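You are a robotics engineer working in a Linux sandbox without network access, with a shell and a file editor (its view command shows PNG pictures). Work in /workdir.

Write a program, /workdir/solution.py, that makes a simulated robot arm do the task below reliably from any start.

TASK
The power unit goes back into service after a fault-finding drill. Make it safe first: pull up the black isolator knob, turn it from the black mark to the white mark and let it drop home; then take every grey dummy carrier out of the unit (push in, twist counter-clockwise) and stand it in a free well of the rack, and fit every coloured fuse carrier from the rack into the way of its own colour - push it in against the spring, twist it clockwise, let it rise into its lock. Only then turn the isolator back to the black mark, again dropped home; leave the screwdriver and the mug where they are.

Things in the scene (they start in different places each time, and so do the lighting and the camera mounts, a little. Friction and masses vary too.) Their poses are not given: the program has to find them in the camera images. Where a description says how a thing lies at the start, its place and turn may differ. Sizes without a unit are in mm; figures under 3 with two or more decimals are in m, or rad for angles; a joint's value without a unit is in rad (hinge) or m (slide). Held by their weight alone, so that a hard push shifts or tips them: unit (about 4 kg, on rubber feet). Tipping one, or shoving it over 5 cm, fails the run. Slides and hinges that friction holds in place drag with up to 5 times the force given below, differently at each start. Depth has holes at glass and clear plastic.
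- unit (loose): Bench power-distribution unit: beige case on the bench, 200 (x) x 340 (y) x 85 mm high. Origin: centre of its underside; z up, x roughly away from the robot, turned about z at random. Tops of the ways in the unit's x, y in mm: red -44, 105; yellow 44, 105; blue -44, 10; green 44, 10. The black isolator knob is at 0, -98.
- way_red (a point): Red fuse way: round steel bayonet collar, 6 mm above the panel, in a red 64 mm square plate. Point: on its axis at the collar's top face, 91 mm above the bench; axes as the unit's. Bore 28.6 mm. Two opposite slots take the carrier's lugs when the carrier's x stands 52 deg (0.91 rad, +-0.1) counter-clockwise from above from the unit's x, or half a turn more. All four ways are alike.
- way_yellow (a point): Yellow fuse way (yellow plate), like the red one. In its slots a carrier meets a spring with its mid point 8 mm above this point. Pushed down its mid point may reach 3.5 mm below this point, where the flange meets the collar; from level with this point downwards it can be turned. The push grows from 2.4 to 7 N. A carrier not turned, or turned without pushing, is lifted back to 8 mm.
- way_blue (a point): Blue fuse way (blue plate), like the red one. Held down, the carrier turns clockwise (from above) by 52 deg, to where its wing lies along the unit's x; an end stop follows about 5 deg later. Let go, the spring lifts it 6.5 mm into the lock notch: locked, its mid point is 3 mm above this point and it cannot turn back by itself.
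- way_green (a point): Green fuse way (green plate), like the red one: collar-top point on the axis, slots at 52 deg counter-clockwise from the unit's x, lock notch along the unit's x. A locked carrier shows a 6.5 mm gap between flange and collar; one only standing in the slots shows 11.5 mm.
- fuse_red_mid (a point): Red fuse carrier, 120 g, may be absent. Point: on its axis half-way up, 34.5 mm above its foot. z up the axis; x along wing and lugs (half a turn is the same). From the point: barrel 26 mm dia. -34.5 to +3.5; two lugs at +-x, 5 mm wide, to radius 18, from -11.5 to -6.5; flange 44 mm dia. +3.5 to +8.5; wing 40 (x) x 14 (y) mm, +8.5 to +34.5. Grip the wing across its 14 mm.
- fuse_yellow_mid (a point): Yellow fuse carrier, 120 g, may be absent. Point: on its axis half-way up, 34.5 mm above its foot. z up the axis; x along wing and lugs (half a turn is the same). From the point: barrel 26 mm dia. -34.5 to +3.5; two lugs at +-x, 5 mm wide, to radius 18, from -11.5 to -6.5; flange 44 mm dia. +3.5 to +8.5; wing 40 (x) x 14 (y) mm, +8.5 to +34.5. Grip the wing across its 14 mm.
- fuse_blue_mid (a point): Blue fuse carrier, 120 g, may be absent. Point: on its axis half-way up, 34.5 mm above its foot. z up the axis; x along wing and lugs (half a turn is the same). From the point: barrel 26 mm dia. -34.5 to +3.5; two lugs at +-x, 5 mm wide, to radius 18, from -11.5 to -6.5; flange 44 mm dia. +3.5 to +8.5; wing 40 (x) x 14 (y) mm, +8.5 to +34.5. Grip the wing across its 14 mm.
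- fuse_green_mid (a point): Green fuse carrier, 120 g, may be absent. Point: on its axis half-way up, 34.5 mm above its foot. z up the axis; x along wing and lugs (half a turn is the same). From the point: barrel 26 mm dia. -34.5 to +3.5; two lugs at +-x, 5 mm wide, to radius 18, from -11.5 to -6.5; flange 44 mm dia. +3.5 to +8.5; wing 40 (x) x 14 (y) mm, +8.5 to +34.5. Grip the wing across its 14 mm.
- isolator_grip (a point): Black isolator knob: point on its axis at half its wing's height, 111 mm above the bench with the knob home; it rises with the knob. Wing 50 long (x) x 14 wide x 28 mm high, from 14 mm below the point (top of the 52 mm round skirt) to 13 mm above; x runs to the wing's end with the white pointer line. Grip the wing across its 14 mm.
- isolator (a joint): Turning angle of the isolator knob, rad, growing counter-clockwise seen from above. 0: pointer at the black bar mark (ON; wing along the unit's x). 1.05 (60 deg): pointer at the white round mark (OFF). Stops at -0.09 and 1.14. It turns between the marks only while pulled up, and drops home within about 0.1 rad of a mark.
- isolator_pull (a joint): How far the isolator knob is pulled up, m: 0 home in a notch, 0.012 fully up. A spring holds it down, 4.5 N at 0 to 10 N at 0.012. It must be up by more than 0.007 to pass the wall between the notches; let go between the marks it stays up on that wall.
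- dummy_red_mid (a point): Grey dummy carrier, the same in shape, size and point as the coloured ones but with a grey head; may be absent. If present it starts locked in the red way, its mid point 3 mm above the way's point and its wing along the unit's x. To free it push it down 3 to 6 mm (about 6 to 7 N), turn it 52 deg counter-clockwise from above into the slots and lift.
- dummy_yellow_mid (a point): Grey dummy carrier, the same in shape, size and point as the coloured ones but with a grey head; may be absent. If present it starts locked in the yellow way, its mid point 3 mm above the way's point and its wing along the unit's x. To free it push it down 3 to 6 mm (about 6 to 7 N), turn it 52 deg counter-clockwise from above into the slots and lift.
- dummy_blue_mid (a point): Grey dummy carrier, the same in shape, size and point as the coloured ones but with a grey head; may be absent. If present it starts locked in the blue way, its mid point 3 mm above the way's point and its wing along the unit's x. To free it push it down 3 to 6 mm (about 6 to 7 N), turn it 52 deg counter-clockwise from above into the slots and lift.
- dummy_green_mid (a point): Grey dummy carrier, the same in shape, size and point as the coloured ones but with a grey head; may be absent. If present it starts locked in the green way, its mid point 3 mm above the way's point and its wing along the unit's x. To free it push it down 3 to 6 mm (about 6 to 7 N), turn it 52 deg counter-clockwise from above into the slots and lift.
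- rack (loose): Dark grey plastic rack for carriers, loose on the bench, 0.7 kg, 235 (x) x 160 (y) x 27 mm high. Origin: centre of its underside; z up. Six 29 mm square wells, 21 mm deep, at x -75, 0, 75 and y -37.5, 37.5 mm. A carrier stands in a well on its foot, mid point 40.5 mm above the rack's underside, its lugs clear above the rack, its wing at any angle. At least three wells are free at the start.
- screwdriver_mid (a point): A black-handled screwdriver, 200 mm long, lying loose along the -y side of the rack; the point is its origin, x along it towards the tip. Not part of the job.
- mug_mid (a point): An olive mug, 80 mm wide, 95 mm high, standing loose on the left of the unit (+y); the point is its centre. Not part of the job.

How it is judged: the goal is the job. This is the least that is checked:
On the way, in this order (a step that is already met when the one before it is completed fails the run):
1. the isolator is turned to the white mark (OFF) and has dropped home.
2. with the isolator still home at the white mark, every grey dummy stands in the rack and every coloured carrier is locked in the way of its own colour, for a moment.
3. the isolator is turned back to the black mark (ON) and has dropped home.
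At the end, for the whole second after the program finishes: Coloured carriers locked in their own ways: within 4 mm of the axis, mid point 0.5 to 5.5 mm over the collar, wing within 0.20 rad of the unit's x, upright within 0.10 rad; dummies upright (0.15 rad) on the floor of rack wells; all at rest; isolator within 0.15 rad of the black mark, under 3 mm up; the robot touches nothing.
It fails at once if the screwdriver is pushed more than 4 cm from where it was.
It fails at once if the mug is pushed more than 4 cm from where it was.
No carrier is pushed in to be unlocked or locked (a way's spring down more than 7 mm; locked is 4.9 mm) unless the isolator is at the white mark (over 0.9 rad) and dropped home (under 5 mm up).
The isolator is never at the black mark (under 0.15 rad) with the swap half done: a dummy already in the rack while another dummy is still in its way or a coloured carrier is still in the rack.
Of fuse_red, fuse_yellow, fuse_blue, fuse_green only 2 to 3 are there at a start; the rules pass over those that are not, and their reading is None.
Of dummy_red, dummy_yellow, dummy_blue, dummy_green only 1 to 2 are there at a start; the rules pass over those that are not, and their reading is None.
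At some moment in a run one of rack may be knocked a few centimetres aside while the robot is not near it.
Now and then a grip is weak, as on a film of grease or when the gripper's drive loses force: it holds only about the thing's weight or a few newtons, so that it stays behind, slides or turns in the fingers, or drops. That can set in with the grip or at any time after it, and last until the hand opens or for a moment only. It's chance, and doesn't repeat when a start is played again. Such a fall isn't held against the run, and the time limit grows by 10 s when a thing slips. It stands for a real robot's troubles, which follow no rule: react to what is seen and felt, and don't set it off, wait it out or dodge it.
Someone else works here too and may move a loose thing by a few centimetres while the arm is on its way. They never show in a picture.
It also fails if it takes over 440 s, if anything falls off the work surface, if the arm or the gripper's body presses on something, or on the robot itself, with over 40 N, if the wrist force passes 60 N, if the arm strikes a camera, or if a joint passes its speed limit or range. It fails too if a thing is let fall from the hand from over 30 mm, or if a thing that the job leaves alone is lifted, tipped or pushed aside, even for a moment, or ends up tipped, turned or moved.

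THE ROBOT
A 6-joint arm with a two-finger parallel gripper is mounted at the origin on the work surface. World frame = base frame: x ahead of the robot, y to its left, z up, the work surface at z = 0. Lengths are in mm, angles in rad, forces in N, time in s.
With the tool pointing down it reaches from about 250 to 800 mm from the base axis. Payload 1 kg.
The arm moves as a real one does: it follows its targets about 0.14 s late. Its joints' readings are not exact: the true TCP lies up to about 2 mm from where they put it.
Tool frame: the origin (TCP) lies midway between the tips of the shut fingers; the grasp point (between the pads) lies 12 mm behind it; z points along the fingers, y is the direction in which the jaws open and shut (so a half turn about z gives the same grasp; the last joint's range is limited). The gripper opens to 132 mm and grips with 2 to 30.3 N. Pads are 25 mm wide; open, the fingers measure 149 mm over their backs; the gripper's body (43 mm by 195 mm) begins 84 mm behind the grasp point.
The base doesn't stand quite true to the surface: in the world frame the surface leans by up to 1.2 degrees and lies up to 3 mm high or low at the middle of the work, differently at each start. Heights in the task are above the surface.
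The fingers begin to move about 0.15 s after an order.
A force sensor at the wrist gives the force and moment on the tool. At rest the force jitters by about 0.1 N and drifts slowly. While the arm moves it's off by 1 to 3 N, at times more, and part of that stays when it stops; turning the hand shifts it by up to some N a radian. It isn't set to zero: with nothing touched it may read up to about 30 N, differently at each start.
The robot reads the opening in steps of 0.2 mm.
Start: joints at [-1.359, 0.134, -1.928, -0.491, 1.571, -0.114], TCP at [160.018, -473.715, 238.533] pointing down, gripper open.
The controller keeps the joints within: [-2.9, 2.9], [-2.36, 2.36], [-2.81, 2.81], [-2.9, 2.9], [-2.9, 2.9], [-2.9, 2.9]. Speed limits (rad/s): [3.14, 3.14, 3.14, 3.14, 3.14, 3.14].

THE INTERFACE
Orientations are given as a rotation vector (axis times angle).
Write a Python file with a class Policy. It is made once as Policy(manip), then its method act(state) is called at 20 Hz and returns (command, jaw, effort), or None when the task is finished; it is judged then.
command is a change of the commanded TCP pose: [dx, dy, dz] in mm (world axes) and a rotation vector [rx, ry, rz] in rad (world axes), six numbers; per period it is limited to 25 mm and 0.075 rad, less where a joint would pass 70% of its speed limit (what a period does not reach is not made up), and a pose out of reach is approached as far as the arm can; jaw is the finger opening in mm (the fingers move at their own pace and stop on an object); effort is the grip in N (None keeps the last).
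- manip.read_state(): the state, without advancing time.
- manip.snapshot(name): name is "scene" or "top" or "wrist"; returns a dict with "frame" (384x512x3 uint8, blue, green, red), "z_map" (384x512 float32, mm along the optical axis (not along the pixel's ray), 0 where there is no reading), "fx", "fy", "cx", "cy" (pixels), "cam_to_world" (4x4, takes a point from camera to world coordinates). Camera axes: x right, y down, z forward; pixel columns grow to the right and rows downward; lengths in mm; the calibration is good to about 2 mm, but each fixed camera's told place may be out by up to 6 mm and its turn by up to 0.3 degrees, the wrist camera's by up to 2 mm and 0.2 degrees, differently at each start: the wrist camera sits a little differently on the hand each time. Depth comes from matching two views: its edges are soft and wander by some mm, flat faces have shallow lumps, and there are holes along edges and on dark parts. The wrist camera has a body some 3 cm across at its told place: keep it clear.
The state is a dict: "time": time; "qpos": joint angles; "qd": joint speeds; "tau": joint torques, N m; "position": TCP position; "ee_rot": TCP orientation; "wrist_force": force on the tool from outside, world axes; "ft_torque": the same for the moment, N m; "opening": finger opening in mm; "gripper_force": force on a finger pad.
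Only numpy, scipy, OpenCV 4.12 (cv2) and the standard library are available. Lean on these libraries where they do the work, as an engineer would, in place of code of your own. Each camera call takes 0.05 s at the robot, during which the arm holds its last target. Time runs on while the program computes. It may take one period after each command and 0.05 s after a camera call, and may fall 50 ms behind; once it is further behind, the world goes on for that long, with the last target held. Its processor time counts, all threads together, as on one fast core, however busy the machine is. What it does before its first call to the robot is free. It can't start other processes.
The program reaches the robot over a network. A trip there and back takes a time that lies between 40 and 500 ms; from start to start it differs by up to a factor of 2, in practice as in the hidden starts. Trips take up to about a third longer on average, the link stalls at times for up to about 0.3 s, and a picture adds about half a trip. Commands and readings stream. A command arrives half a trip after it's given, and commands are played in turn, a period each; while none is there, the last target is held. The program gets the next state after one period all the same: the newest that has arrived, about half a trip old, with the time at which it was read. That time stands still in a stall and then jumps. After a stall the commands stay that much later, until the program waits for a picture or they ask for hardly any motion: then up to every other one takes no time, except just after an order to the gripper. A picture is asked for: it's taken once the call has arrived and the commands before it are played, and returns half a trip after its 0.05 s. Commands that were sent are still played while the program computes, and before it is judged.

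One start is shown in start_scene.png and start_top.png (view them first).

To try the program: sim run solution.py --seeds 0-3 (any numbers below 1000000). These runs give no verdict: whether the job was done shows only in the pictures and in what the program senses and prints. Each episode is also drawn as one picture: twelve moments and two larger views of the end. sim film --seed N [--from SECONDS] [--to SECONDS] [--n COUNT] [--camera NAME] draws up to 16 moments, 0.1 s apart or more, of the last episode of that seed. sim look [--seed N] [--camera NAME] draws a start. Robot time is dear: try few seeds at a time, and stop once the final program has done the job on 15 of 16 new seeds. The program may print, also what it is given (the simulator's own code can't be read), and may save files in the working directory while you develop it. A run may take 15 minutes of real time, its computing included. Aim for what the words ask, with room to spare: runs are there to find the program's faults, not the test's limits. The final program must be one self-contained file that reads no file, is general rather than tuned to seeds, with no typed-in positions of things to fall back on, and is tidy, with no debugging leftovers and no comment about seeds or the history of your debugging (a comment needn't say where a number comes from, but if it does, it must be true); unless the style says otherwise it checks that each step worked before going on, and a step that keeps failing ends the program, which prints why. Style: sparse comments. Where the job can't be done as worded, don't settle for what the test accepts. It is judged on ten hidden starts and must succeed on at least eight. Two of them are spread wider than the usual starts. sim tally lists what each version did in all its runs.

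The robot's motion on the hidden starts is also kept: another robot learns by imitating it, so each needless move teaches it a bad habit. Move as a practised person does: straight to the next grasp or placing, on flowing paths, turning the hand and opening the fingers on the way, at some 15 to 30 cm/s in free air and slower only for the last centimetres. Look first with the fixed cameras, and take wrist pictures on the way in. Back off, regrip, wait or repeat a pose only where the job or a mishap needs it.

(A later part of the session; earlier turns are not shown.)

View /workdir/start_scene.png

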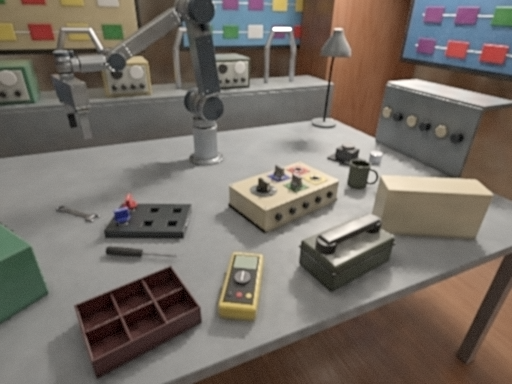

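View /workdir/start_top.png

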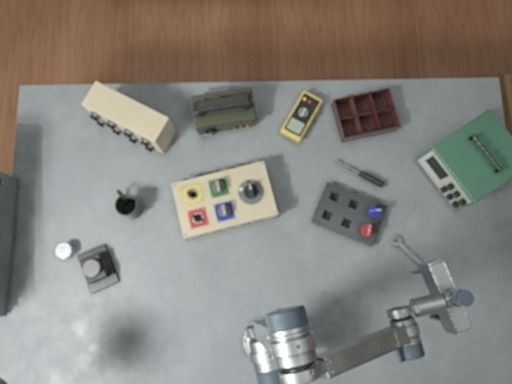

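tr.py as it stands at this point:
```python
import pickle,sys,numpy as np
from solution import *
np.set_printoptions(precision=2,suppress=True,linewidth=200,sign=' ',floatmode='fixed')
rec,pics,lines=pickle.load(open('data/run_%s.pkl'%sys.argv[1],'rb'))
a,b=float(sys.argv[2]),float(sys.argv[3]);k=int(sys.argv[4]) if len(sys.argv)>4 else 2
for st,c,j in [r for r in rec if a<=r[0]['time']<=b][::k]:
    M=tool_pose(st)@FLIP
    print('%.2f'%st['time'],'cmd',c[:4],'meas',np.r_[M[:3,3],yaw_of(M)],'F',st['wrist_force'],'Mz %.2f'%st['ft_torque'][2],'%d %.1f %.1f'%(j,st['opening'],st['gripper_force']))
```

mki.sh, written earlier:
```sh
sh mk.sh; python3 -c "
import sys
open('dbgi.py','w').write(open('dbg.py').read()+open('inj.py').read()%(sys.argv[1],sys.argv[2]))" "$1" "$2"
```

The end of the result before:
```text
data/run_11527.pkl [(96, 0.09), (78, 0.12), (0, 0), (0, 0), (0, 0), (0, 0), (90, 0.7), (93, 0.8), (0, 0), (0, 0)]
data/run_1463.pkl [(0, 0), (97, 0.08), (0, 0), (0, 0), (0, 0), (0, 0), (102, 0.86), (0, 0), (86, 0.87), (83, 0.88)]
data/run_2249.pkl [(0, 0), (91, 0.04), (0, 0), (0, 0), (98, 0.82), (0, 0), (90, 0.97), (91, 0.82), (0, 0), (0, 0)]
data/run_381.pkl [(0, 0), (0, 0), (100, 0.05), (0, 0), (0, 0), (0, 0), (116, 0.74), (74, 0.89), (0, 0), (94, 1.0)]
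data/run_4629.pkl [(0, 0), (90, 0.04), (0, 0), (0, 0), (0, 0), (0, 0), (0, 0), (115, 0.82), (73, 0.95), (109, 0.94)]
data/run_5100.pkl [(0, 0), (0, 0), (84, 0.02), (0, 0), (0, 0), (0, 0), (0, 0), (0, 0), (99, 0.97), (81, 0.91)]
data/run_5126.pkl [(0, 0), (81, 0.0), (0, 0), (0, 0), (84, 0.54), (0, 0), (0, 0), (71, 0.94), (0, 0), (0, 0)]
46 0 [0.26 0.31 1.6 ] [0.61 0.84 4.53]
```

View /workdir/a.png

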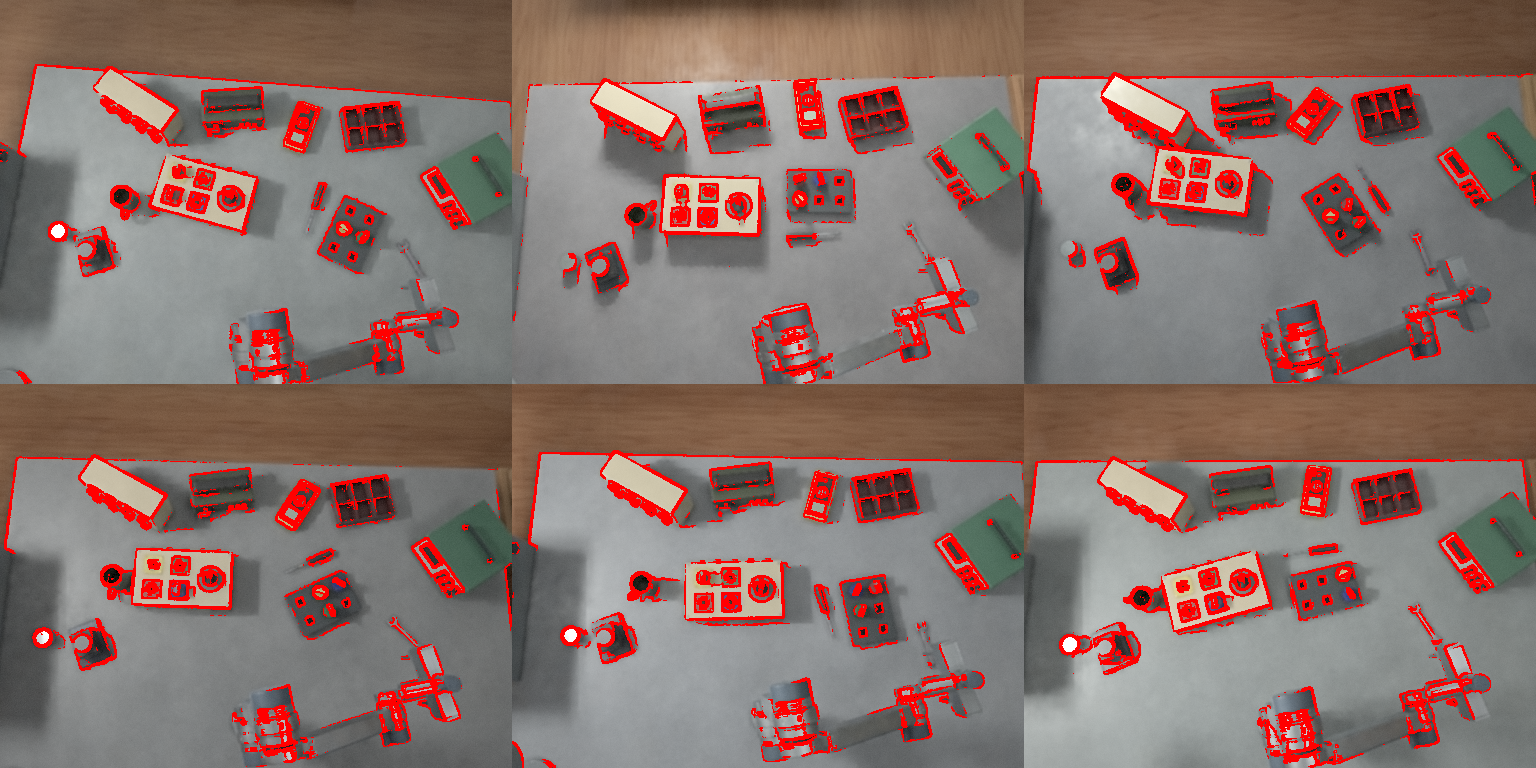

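```bash
cd /workdir; sed -i 's/ and not getattr(self, "force", 0)//' dev.py; sh mki.sh '{1:0.9,3:1.2}' False; sim run dbgi.py --seeds 6-8
```

```text
seed 6: ran (146.65 s, 4.02 s of it while the program computed)
  peaks (forces smoothed over 0.04 s; joint_speed as a share of its limit): {'wrist_N': 16.62, 'joint_speed': 0.66}; upsets: ['rack knocked at 8.6 s']
  printed:
    18.2 s: the grip was lost while carrying
    45.6 s: the grip was lost while lifting a fallen carrier
    64.0 s: the grip was lost while carrying
    137.4 s: the hand met resistance while turning the knob
    Done: the carriers are swapped and the isolator is on.
    /workdir/data/run_5126
    21.82 NOTE retrieve grey [586.11 101.4   21.09] 75.98608726979681 44.0 20 40.10704565915763 [602.69  64.17  35.13] 1.1625146605308299
    40.89 NOTE retrieve grey [602.59  63.6   35.18] 0.9735316760461833 14.0 20 0.9735316760461833 [602.59  63.6   35.18] 0.9735316760461833
    48.57 NOTE retrieve grey [600.15  64.69  35.16] 0.9661937511150259 14.0 20 0.9661937511150259 [600.15  64.69  35.16] 0.9661937511150259
    67.25 NOTE retrieve red [586.38  35.49  20.87] 74.93276389096657 44.0 20 0.0 [ 302.48 -235.84   27.93] 74.93276389096658
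    80.15 NOTE retrieve red [ 301.14 -235.51   24.04] 74.35774049253688 44.0 20 0.0 [ 332.41 -325.95   23.78] 74.35774049253689
    91.17 NOTE retrieve red [ 331.32 -325.76   23.31] 74.4289757308624 44.0 20 40.10704565915763 [ 332.7  -326.04   37.68] 1.241368104660236
    105.47 NOTE retrieve red [ 332.98 -327.33   37.76] 0.8150518951090046 14.0 20 0.8150518951090046 [ 332.98 -327.33   37.76] 0.8150518951090046
seed 7: ran (75.23 s, 6.72 s of it while the program computed)
  peaks (forces smoothed over 0.04 s; joint_speed as a share of its limit): {'wrist_N': 14.64, 'joint_speed': 0.56}; upsets: ['rack knocked at 13.7 s']
  printed:
    17.8 s: the grip was lost while carrying
    52.4 s: the grip gave way while lifting a carrier
    58.4 s: the grip was lost while carrying
    61.4 s: there is no room to grip the fallen carrier
    64.0 s: there is no room to grip the fallen carrier
    66.8 s: there is no room to grip the fallen carrier
    69.6 s: there is no room to grip the fallen carrier
    72.3 s: there is no room to grip the fallen carrier
    Stopped: the step retrieve keeps failing: there is no room to grip the fallen carrier.
    /workdir/data/run_2743
    20.80 NOTE retrieve grey [428.36  29.01  21.43] 75.40421791038774 44.0 20 17.188733853924724 [477.12  27.    35.98] 0.6599290046125836
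    39.41 NOTE retrieve grey [473.85  25.22  35.93] 0.2858461481235938 14.0 20 0.2858461481235938 [473.85  25.22  35.93] 0.2858461481235938
seed 8: stopped at 149.23 s: the program stopped with an error, or used up its computing time (149.23 s, 4.77 s of it while the program computed)
  peaks (forces smoothed over 0.04 s; joint_speed as a share of its limit): {'wrist_N': 14.26, 'joint_speed': 0.43}; upsets: ['rack knocked at 27.4 s']
  printed:
    Traceback (most recent call last):
      File "/workdir/dbgi.py", line 1284, in act
        r = super().act(st)
      File "/workdir/dbgi.py", line 1272, in act
        pickle.dump((s.rec, s.manip.pics, s.lines), open(name + '.pkl', 'wb'))
        ~~~~~~~~~~~^^^^^^^^^^^^^^^^^^^^^^^^^^^^^^^^^^^^^^^^^^^^^^^^^^^^^^^^^^^
    OSError: [Errno 27] File too large
    17.3 s: the grip was lost while carrying
    52.2 s: the grip was lost while carrying
    111.4 s: the rack could not be located
    121.0 s: the rack could not be located
    130.0 s: the rack could not be located
    139.4 s: the rack could not be located
    148.8 s: the rack could not be located
    Stopped: the step empty_well keeps failing: the rack could not be located.
seed 6 drawn, picture: /workdir/pics/film_18_6.png
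seed 7 drawn, picture: /workdir/pics/film_18_7.png
seed 8 drawn, picture: /workdir/pics/film_18_8.png
3 run
```

View /workdir/pics/film_18_7.png

View /workdir/pics/film_18_8.png

```bash
cd /workdir; ls -lat data | head; wc -l dev.py; grep -n "^class\|^def\|    def" dev.py | awk -F'def |class ' '{print $2}' | cut -d'(' -f1 | sort | uniq -d; tail -22 data/run_5126.txt; python3 tr.py 5126 135.2 139; tail -20 data/run_2743.txt
```

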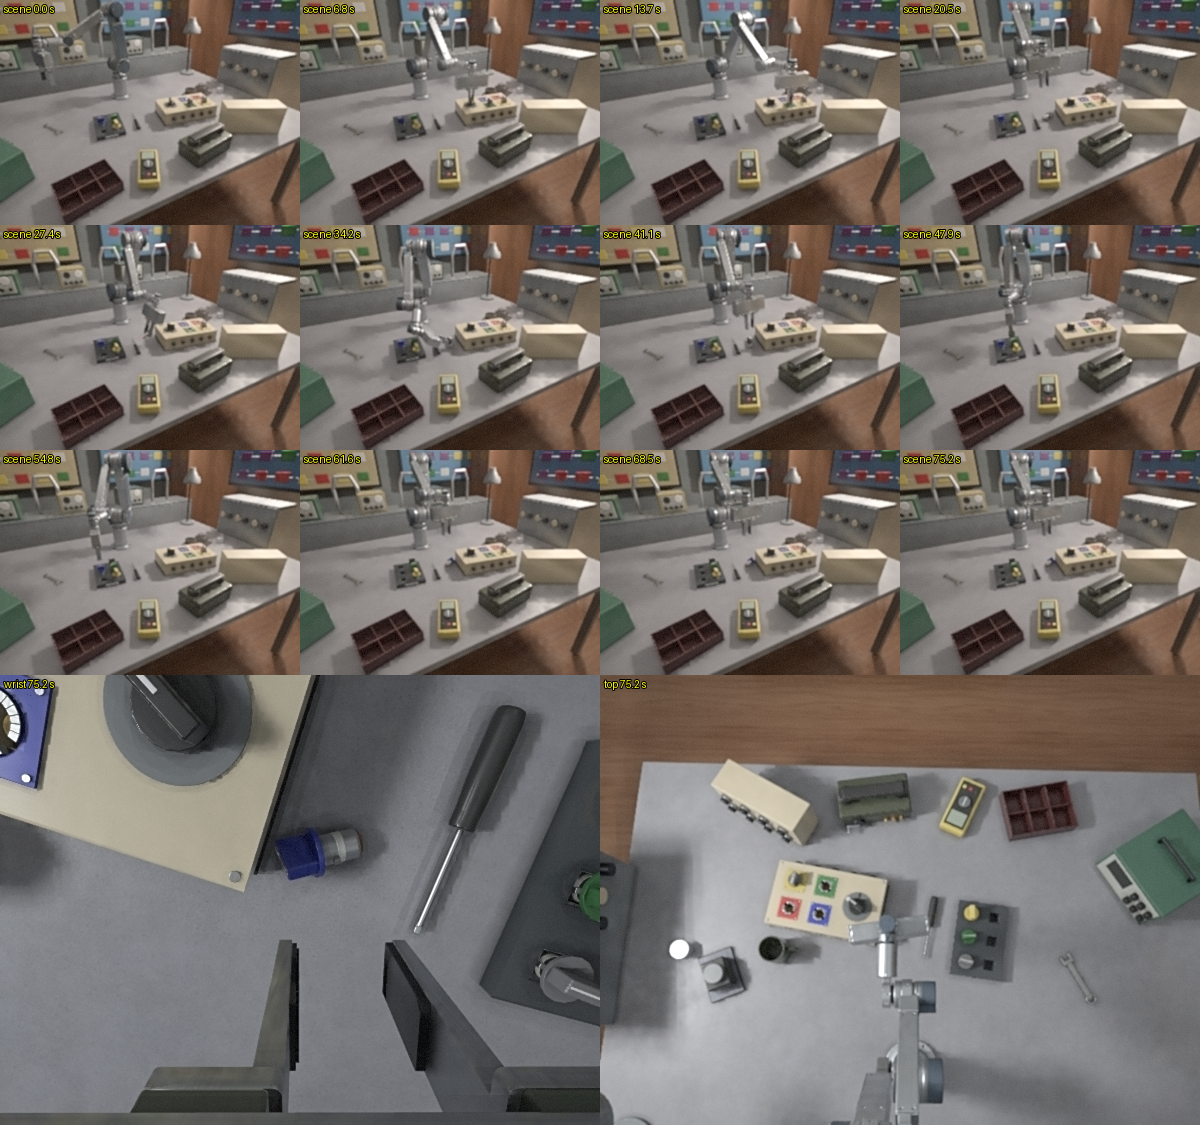

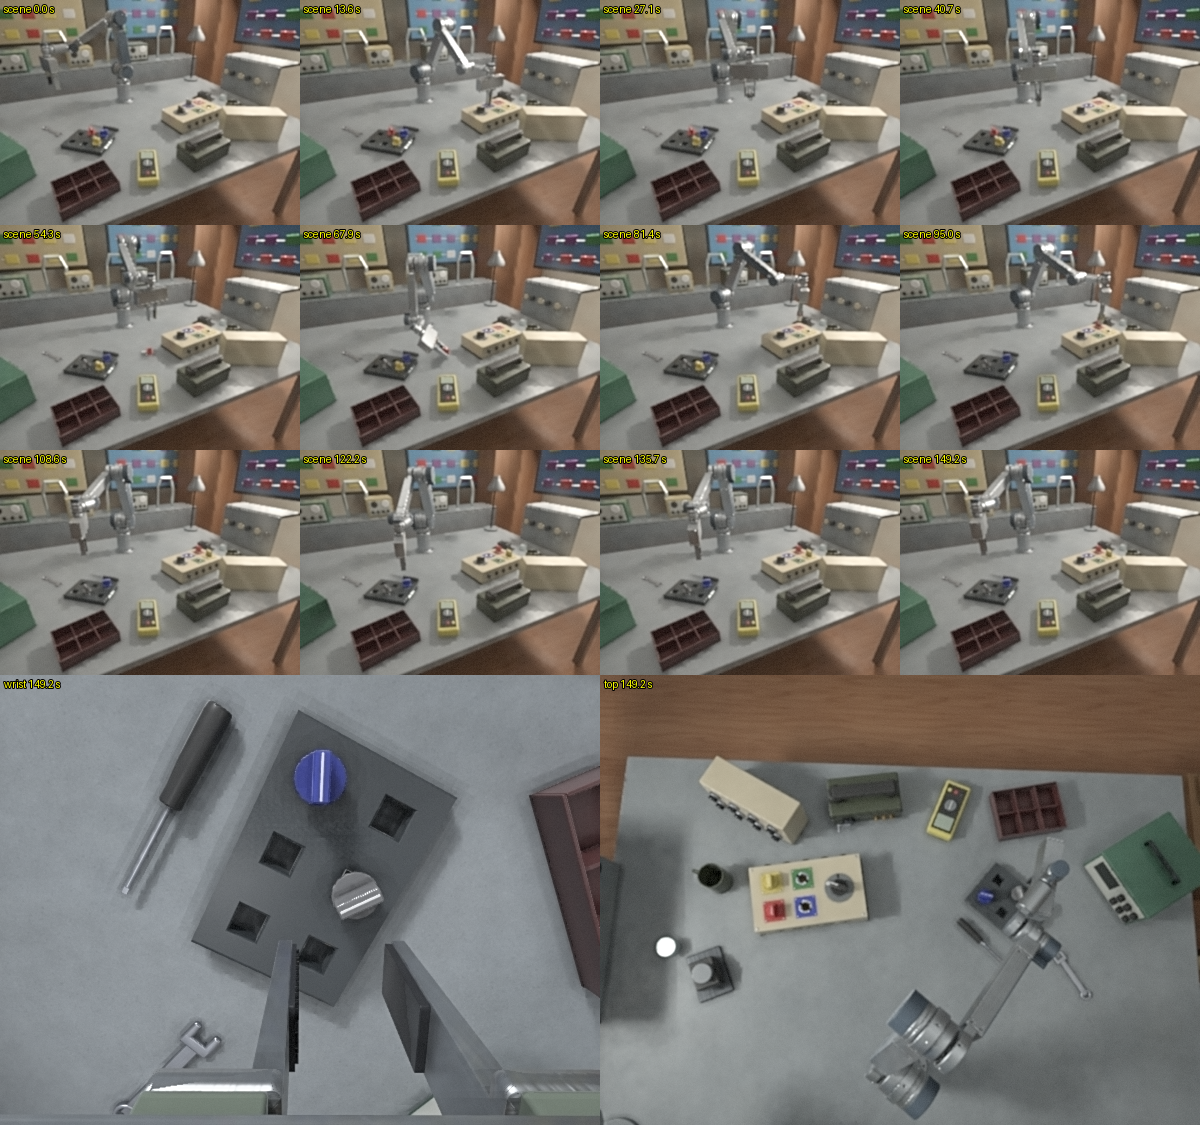

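```text
total 342392
-rw-r--r-- 1 agent agent 67108864 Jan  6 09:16 run_199.pkl
drwxr-xr-x 2 agent agent     4096 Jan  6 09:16 .
-rw-r--r-- 1 agent agent     6667 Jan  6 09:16 run_5126.txt
-rw-r--r-- 1 agent agent 42746593 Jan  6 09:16 run_5126.pkl
-rw-r--r-- 1 agent agent     4345 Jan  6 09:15 run_2743.txt
-rw-r--r-- 1 agent agent 30934184 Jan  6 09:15 run_2743.pkl
drwxr-xr-x 4 agent agent     4096 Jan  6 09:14 ..
-rw-r--r-- 1 agent agent     5736 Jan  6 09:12 run_11527.txt
-rw-r--r-- 1 agent agent 32892526 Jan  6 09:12 run_11527.pkl
1249 dev.py
__init__
draw
refine
123.32 grasp 13.908 29.97570365667343 [ 0.03 -0.21  0.43]
123.72 STEP fit_fuse [] green []
126.60 grip [  0.51  -0.52 -10.32] -0.005 [0.48 0.26] 0.88 3230
126.60 track unit [426.09 201.51  89.6 ] -0.0711 [-1.3  19.69]
126.60 seat red red True [ 0.26  0.39 -0.14] 0.01 [-0.04  0.13] 0.92
131.47 STEP turn_knob [0.0] None []
133.48 track unit [425.09 202.27  88.95] -0.0687 [-0.69 20.43]
133.48 seat green green True [-0.97  0.03 -0.08] -0.014 [-0.46  0.01] 0.89
133.48 knob [ 0.18  1.84 -0.21] 1.0689292877328782
135.32 grasp 13.908 29.981067180633545 [-0.07  0.42  0.04]
136.38 pull 9.956724129430063 12
137.44 trouble the hand met resistance while turning the knob
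137.97 STEP turn_knob [0.0] None []
139.67 track unit [425.07 202.36  88.92] -0.0685 [ 0.19 20.12]
139.67 seat green green True [-1.38  0.05 -0.15] 0.01 [-0.52 -0.22] 0.9
139.67 knob [1.72 1.67 6.22] 0.2619813799283537
141.89 grasp 13.908 29.80275124311447 [0.35 0.14 0.69]
142.74 pull 8.575182774918051 12
143.84 STEP inspect_knob [] None []
144.94 track unit [424.08 201.46  89.01] -0.073 [ 0.58 19.96]
144.94 seat green green True [-1.79  0.27 -0.06] -0.015 [-0.06 -0.16] 0.9
144.94 knob [ 1.51  0.54 -0.19] -0.003957195686522752
135.22 cmd [ 418.65  104.51  102.95    1.00] meas [ 418.63  104.33  103.49    1.00] F [-11.45   7.14   1.53] Mz -0.32 0 27.8 0.0
135.32 cmd [ 418.66  104.51  103.02    1.00] meas [ 418.26  104.68  102.99    1.00] F [-21.20   8.76  15.62] Mz -0.34 0 13.9 30.0
135.44 cmd [ 418.74  104.53  104.11    1.00] meas [ 418.29  104.67  103.01    1.00] F [-22.00   8.31  14.88] Mz -0.34 0 13.9 30.0
135.53 cmd [ 418.98  104.57  107.07    1.00] meas [ 418.29  104.67  103.01    1.00] F [-22.14   8.27  14.69] Mz -0.34 0 13.9 30.0
135.63 cmd [ 419.30  104.64  111.05    1.00] meas [ 418.29  104.67  103.01    1.00] F [-22.18   8.34  14.55] Mz -0.34 0 13.9 30.0
135.73 cmd [ 419.59  104.70  114.71    1.00] meas [ 418.29  104.67  103.01    1.00] F [-22.12   8.30  14.89] Mz -0.34 0 13.9 30.0
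135.82 cmd [ 419.75  104.73  116.73    1.00] meas [ 418.29  104.67  103.01    1.00] F [-22.03   8.67  14.59] Mz -0.34 0 13.9 30.0
135.92 cmd [ 419.79  104.74  117.13    1.00] meas [ 418.29  104.67  103.01    1.00] F [-21.99   8.39  14.85] Mz -0.34 0 13.9 30.0
136.03 cmd [ 419.79  104.74  117.13    1.00] meas [ 418.01  104.64  103.24    1.00] F [-9.36 10.12 -1.18] Mz -0.36 0 13.9 30.0
136.12 cmd [ 419.79  104.74  117.13    1.00] meas [ 417.88  104.63  105.37    1.00] F [-2.74 10.88 -5.23] Mz -0.38 0 13.9 30.0
136.23 cmd [ 419.79  104.74  117.13    1.00] meas [ 417.93  104.63  109.09    1.00] F [-3.21 11.11 -6.88] Mz -0.38 0 13.9 30.0
136.32 cmd [ 419.79  104.74  117.13    1.00] meas [ 417.96  104.62  111.58    1.00] F [-2.80 10.33 -8.27] Mz -0.38 0 13.9 30.0
136.42 cmd [ 419.79  104.74  117.13    0.99] meas [ 417.96  104.62  112.86    1.00] F [-2.72 10.31 -8.41] Mz -0.38 0 13.9 30.0
136.52 cmd [ 419.79  104.74  117.13    0.94] meas [ 417.96  104.62  113.27    1.00] F [-2.33 10.90 -8.98] Mz -0.38 0 13.9 30.0
136.64 cmd [ 419.79  104.74  117.13    0.85] meas [ 417.96  104.62  113.34    1.00] F [-2.15 10.57 -9.06] Mz -0.38 0 13.9 30.0
136.74 cmd [ 419.79  104.74  117.13    0.76] meas [ 417.96  104.62  113.35    1.00] F [-2.13 10.84 -9.20] Mz -0.38 0 13.9 30.0
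136.84 cmd [ 419.79  104.74  117.13    0.66] meas [ 417.96  104.62  113.35    1.00] F [-2.04 10.99 -8.91] Mz -0.38 0 13.9 30.0
136.94 cmd [ 419.79  104.74  117.13    0.56] meas [ 417.96  104.62  113.35    1.00] F [-2.22 11.01 -8.88] Mz -0.30 0 13.9 30.0
137.04 cmd [ 419.79  104.74  117.13    0.47] meas [ 417.96  104.62  113.35    0.97] F [-1.17 11.62 -8.71] Mz -0.30 0 13.9 30.0
137.14 cmd [ 419.79  104.74  117.13    0.37] meas [ 417.96  104.61  113.35    0.91] F [-2.18 10.62 -8.83] Mz -0.32 0 13.9 30.0
137.19 cmd [ 419.79  104.74  117.13    0.27] meas [ 417.96  104.61  113.35    0.87] F [-2.15 10.35 -8.42] Mz -0.32 0 13.9 30.0
137.29 cmd [ 419.79  104.74  117.13    0.17] meas [ 417.96  104.61  113.35    0.78] F [-1.82 11.17 -9.11] Mz -0.35 0 13.9 30.0
137.44 cmd [ 419.79  104.74  117.13    0.13] meas [ 417.96  104.60  113.35    0.63] F [-2.11 11.72 -9.40] Mz -0.40 56 13.9 30.0
137.53 cmd [ 419.79  104.74  117.13    0.13] meas [ 417.96  104.59  113.35    0.54] F [-1.40 11.59 -9.00] Mz -0.42 56 13.9 30.0
137.58 cmd [ 419.79  104.74  117.13    0.13] meas [ 417.96  104.59  113.35    0.49] F [-1.67 11.95 -9.85] Mz -0.44 56 13.9 30.0
137.68 cmd [ 419.79  104.74  117.38    0.13] meas [ 417.95  104.59  113.34    0.41] F [-1.24 12.47 -8.81] Mz -0.47 56 13.9 30.0
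137.83 cmd [ 419.84  104.74  121.03    0.13] meas [ 417.95  104.58  113.34    0.29] F [-1.88 12.49 -8.77] Mz -0.48 56 13.9 30.0
137.94 cmd [ 419.98  104.73  130.98    0.13] meas [ 417.95  104.58  113.34    0.19] F [-0.70 13.77 -8.51] Mz -0.51 56 13.9 30.0
138.01 cmd [ 420.14  104.71  143.37    0.14] meas [ 417.95  104.57  113.34    0.16] F [-1.29 13.48 -8.84] Mz -0.52 36 13.9 30.0
138.14 cmd [ 420.23  104.70  152.10    0.20] meas [ 417.48  104.51  113.73    0.13] F [-10.91  11.52   1.20] Mz -0.55 36 34.4 0.0
138.22 cmd [ 420.25  104.68  156.93    0.30] meas [ 417.67  104.52  114.52    0.13] F [-10.96  10.60   1.45] Mz -0.55 36 51.1 0.0
138.24 cmd [ 420.24  104.66  160.80    0.42] meas [ 417.79  104.54  114.72    0.13] F [-11.37  11.04   2.02] Mz -0.56 36 52.5 0.0
138.34 cmd [ 420.24  104.64  164.67    0.53] meas [ 418.48  104.61  116.35    0.13] F [-11.09  11.26   0.61] Mz -0.56 36 55.6 0.0
138.49 cmd [ 420.24  104.62  168.53    0.65] meas [ 418.74  104.64  124.60    0.13] F [-10.69  11.92   1.72] Mz -0.56 36 56.0 0.0
138.59 cmd [ 420.23  104.60  172.40    0.77] meas [ 419.54  104.73  135.77    0.13] F [-11.83  10.90   1.89] Mz -0.57 36 54.2 0.0
138.73 cmd [ 420.23  104.58  176.20    0.88] meas [ 420.55  104.85  150.28    0.20] F [-11.29  12.10   1.60] Mz -0.55 36 37.5 0.0
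138.82 cmd [ 420.23  104.57  179.03    0.97] meas [ 420.53  104.85  155.36    0.27] F [-11.02  10.97   1.86] Mz -0.54 36 36.2 0.0
138.90 cmd [ 420.23  104.56  180.06    1.00] meas [ 420.26  104.81  158.90    0.36] F [-11.26   9.67   2.01] Mz -0.52 36 36.1 0.0
139.00 cmd [ 420.23  104.56  180.04    1.00] meas [ 420.07  104.79  162.72    0.47] F [-11.81   9.06   1.59] Mz -0.47 36 36.1 0.0
54.06 seat (0, 37.5) green True [ 1.63 -0.21 -0.09] -1.369 [-0.03 -0.23] 0.9
54.06 seat (75, 37.5) yellow True [ 0.9  -0.42 -0.05] 0.16 [-0.41 -0.18] 0.91
55.81 grasp 13.908 29.946119785308838 [-0.05 -0.36  0.59]
56.13 STEP fit_fuse [] blue []
58.36 trouble the grip was lost while carrying
58.36 STEP retrieve [] None ['blue']
61.42 fallen blue [387.77  65.43  21.42] 75.61000385628161 2336.6965907019658
61.42 trouble there is no room to grip the fallen carrier
61.42 STEP retrieve [] None ['blue']
64.04 fallen blue [387.91  65.4   21.39] 75.88579028999148 2370.5186540311493
64.04 trouble there is no room to grip the fallen carrier
64.04 STEP retrieve [] None ['blue']
66.75 fallen blue [387.95  65.29  21.4 ] 76.16649501670904 2351.3718371368727
66.75 trouble there is no room to grip the fallen carrier
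66.75 STEP retrieve [] None ['blue']
69.64 fallen blue [387.95  65.68  21.47] 75.87854046484892 2312.622830524718
69.64 trouble there is no room to grip the fallen carrier
69.64 STEP retrieve [] None ['blue']
72.34 fallen blue [387.85  65.25  21.25] 76.27871380017409 2315.4671019935236
72.34 trouble there is no room to grip the fallen carrier
```

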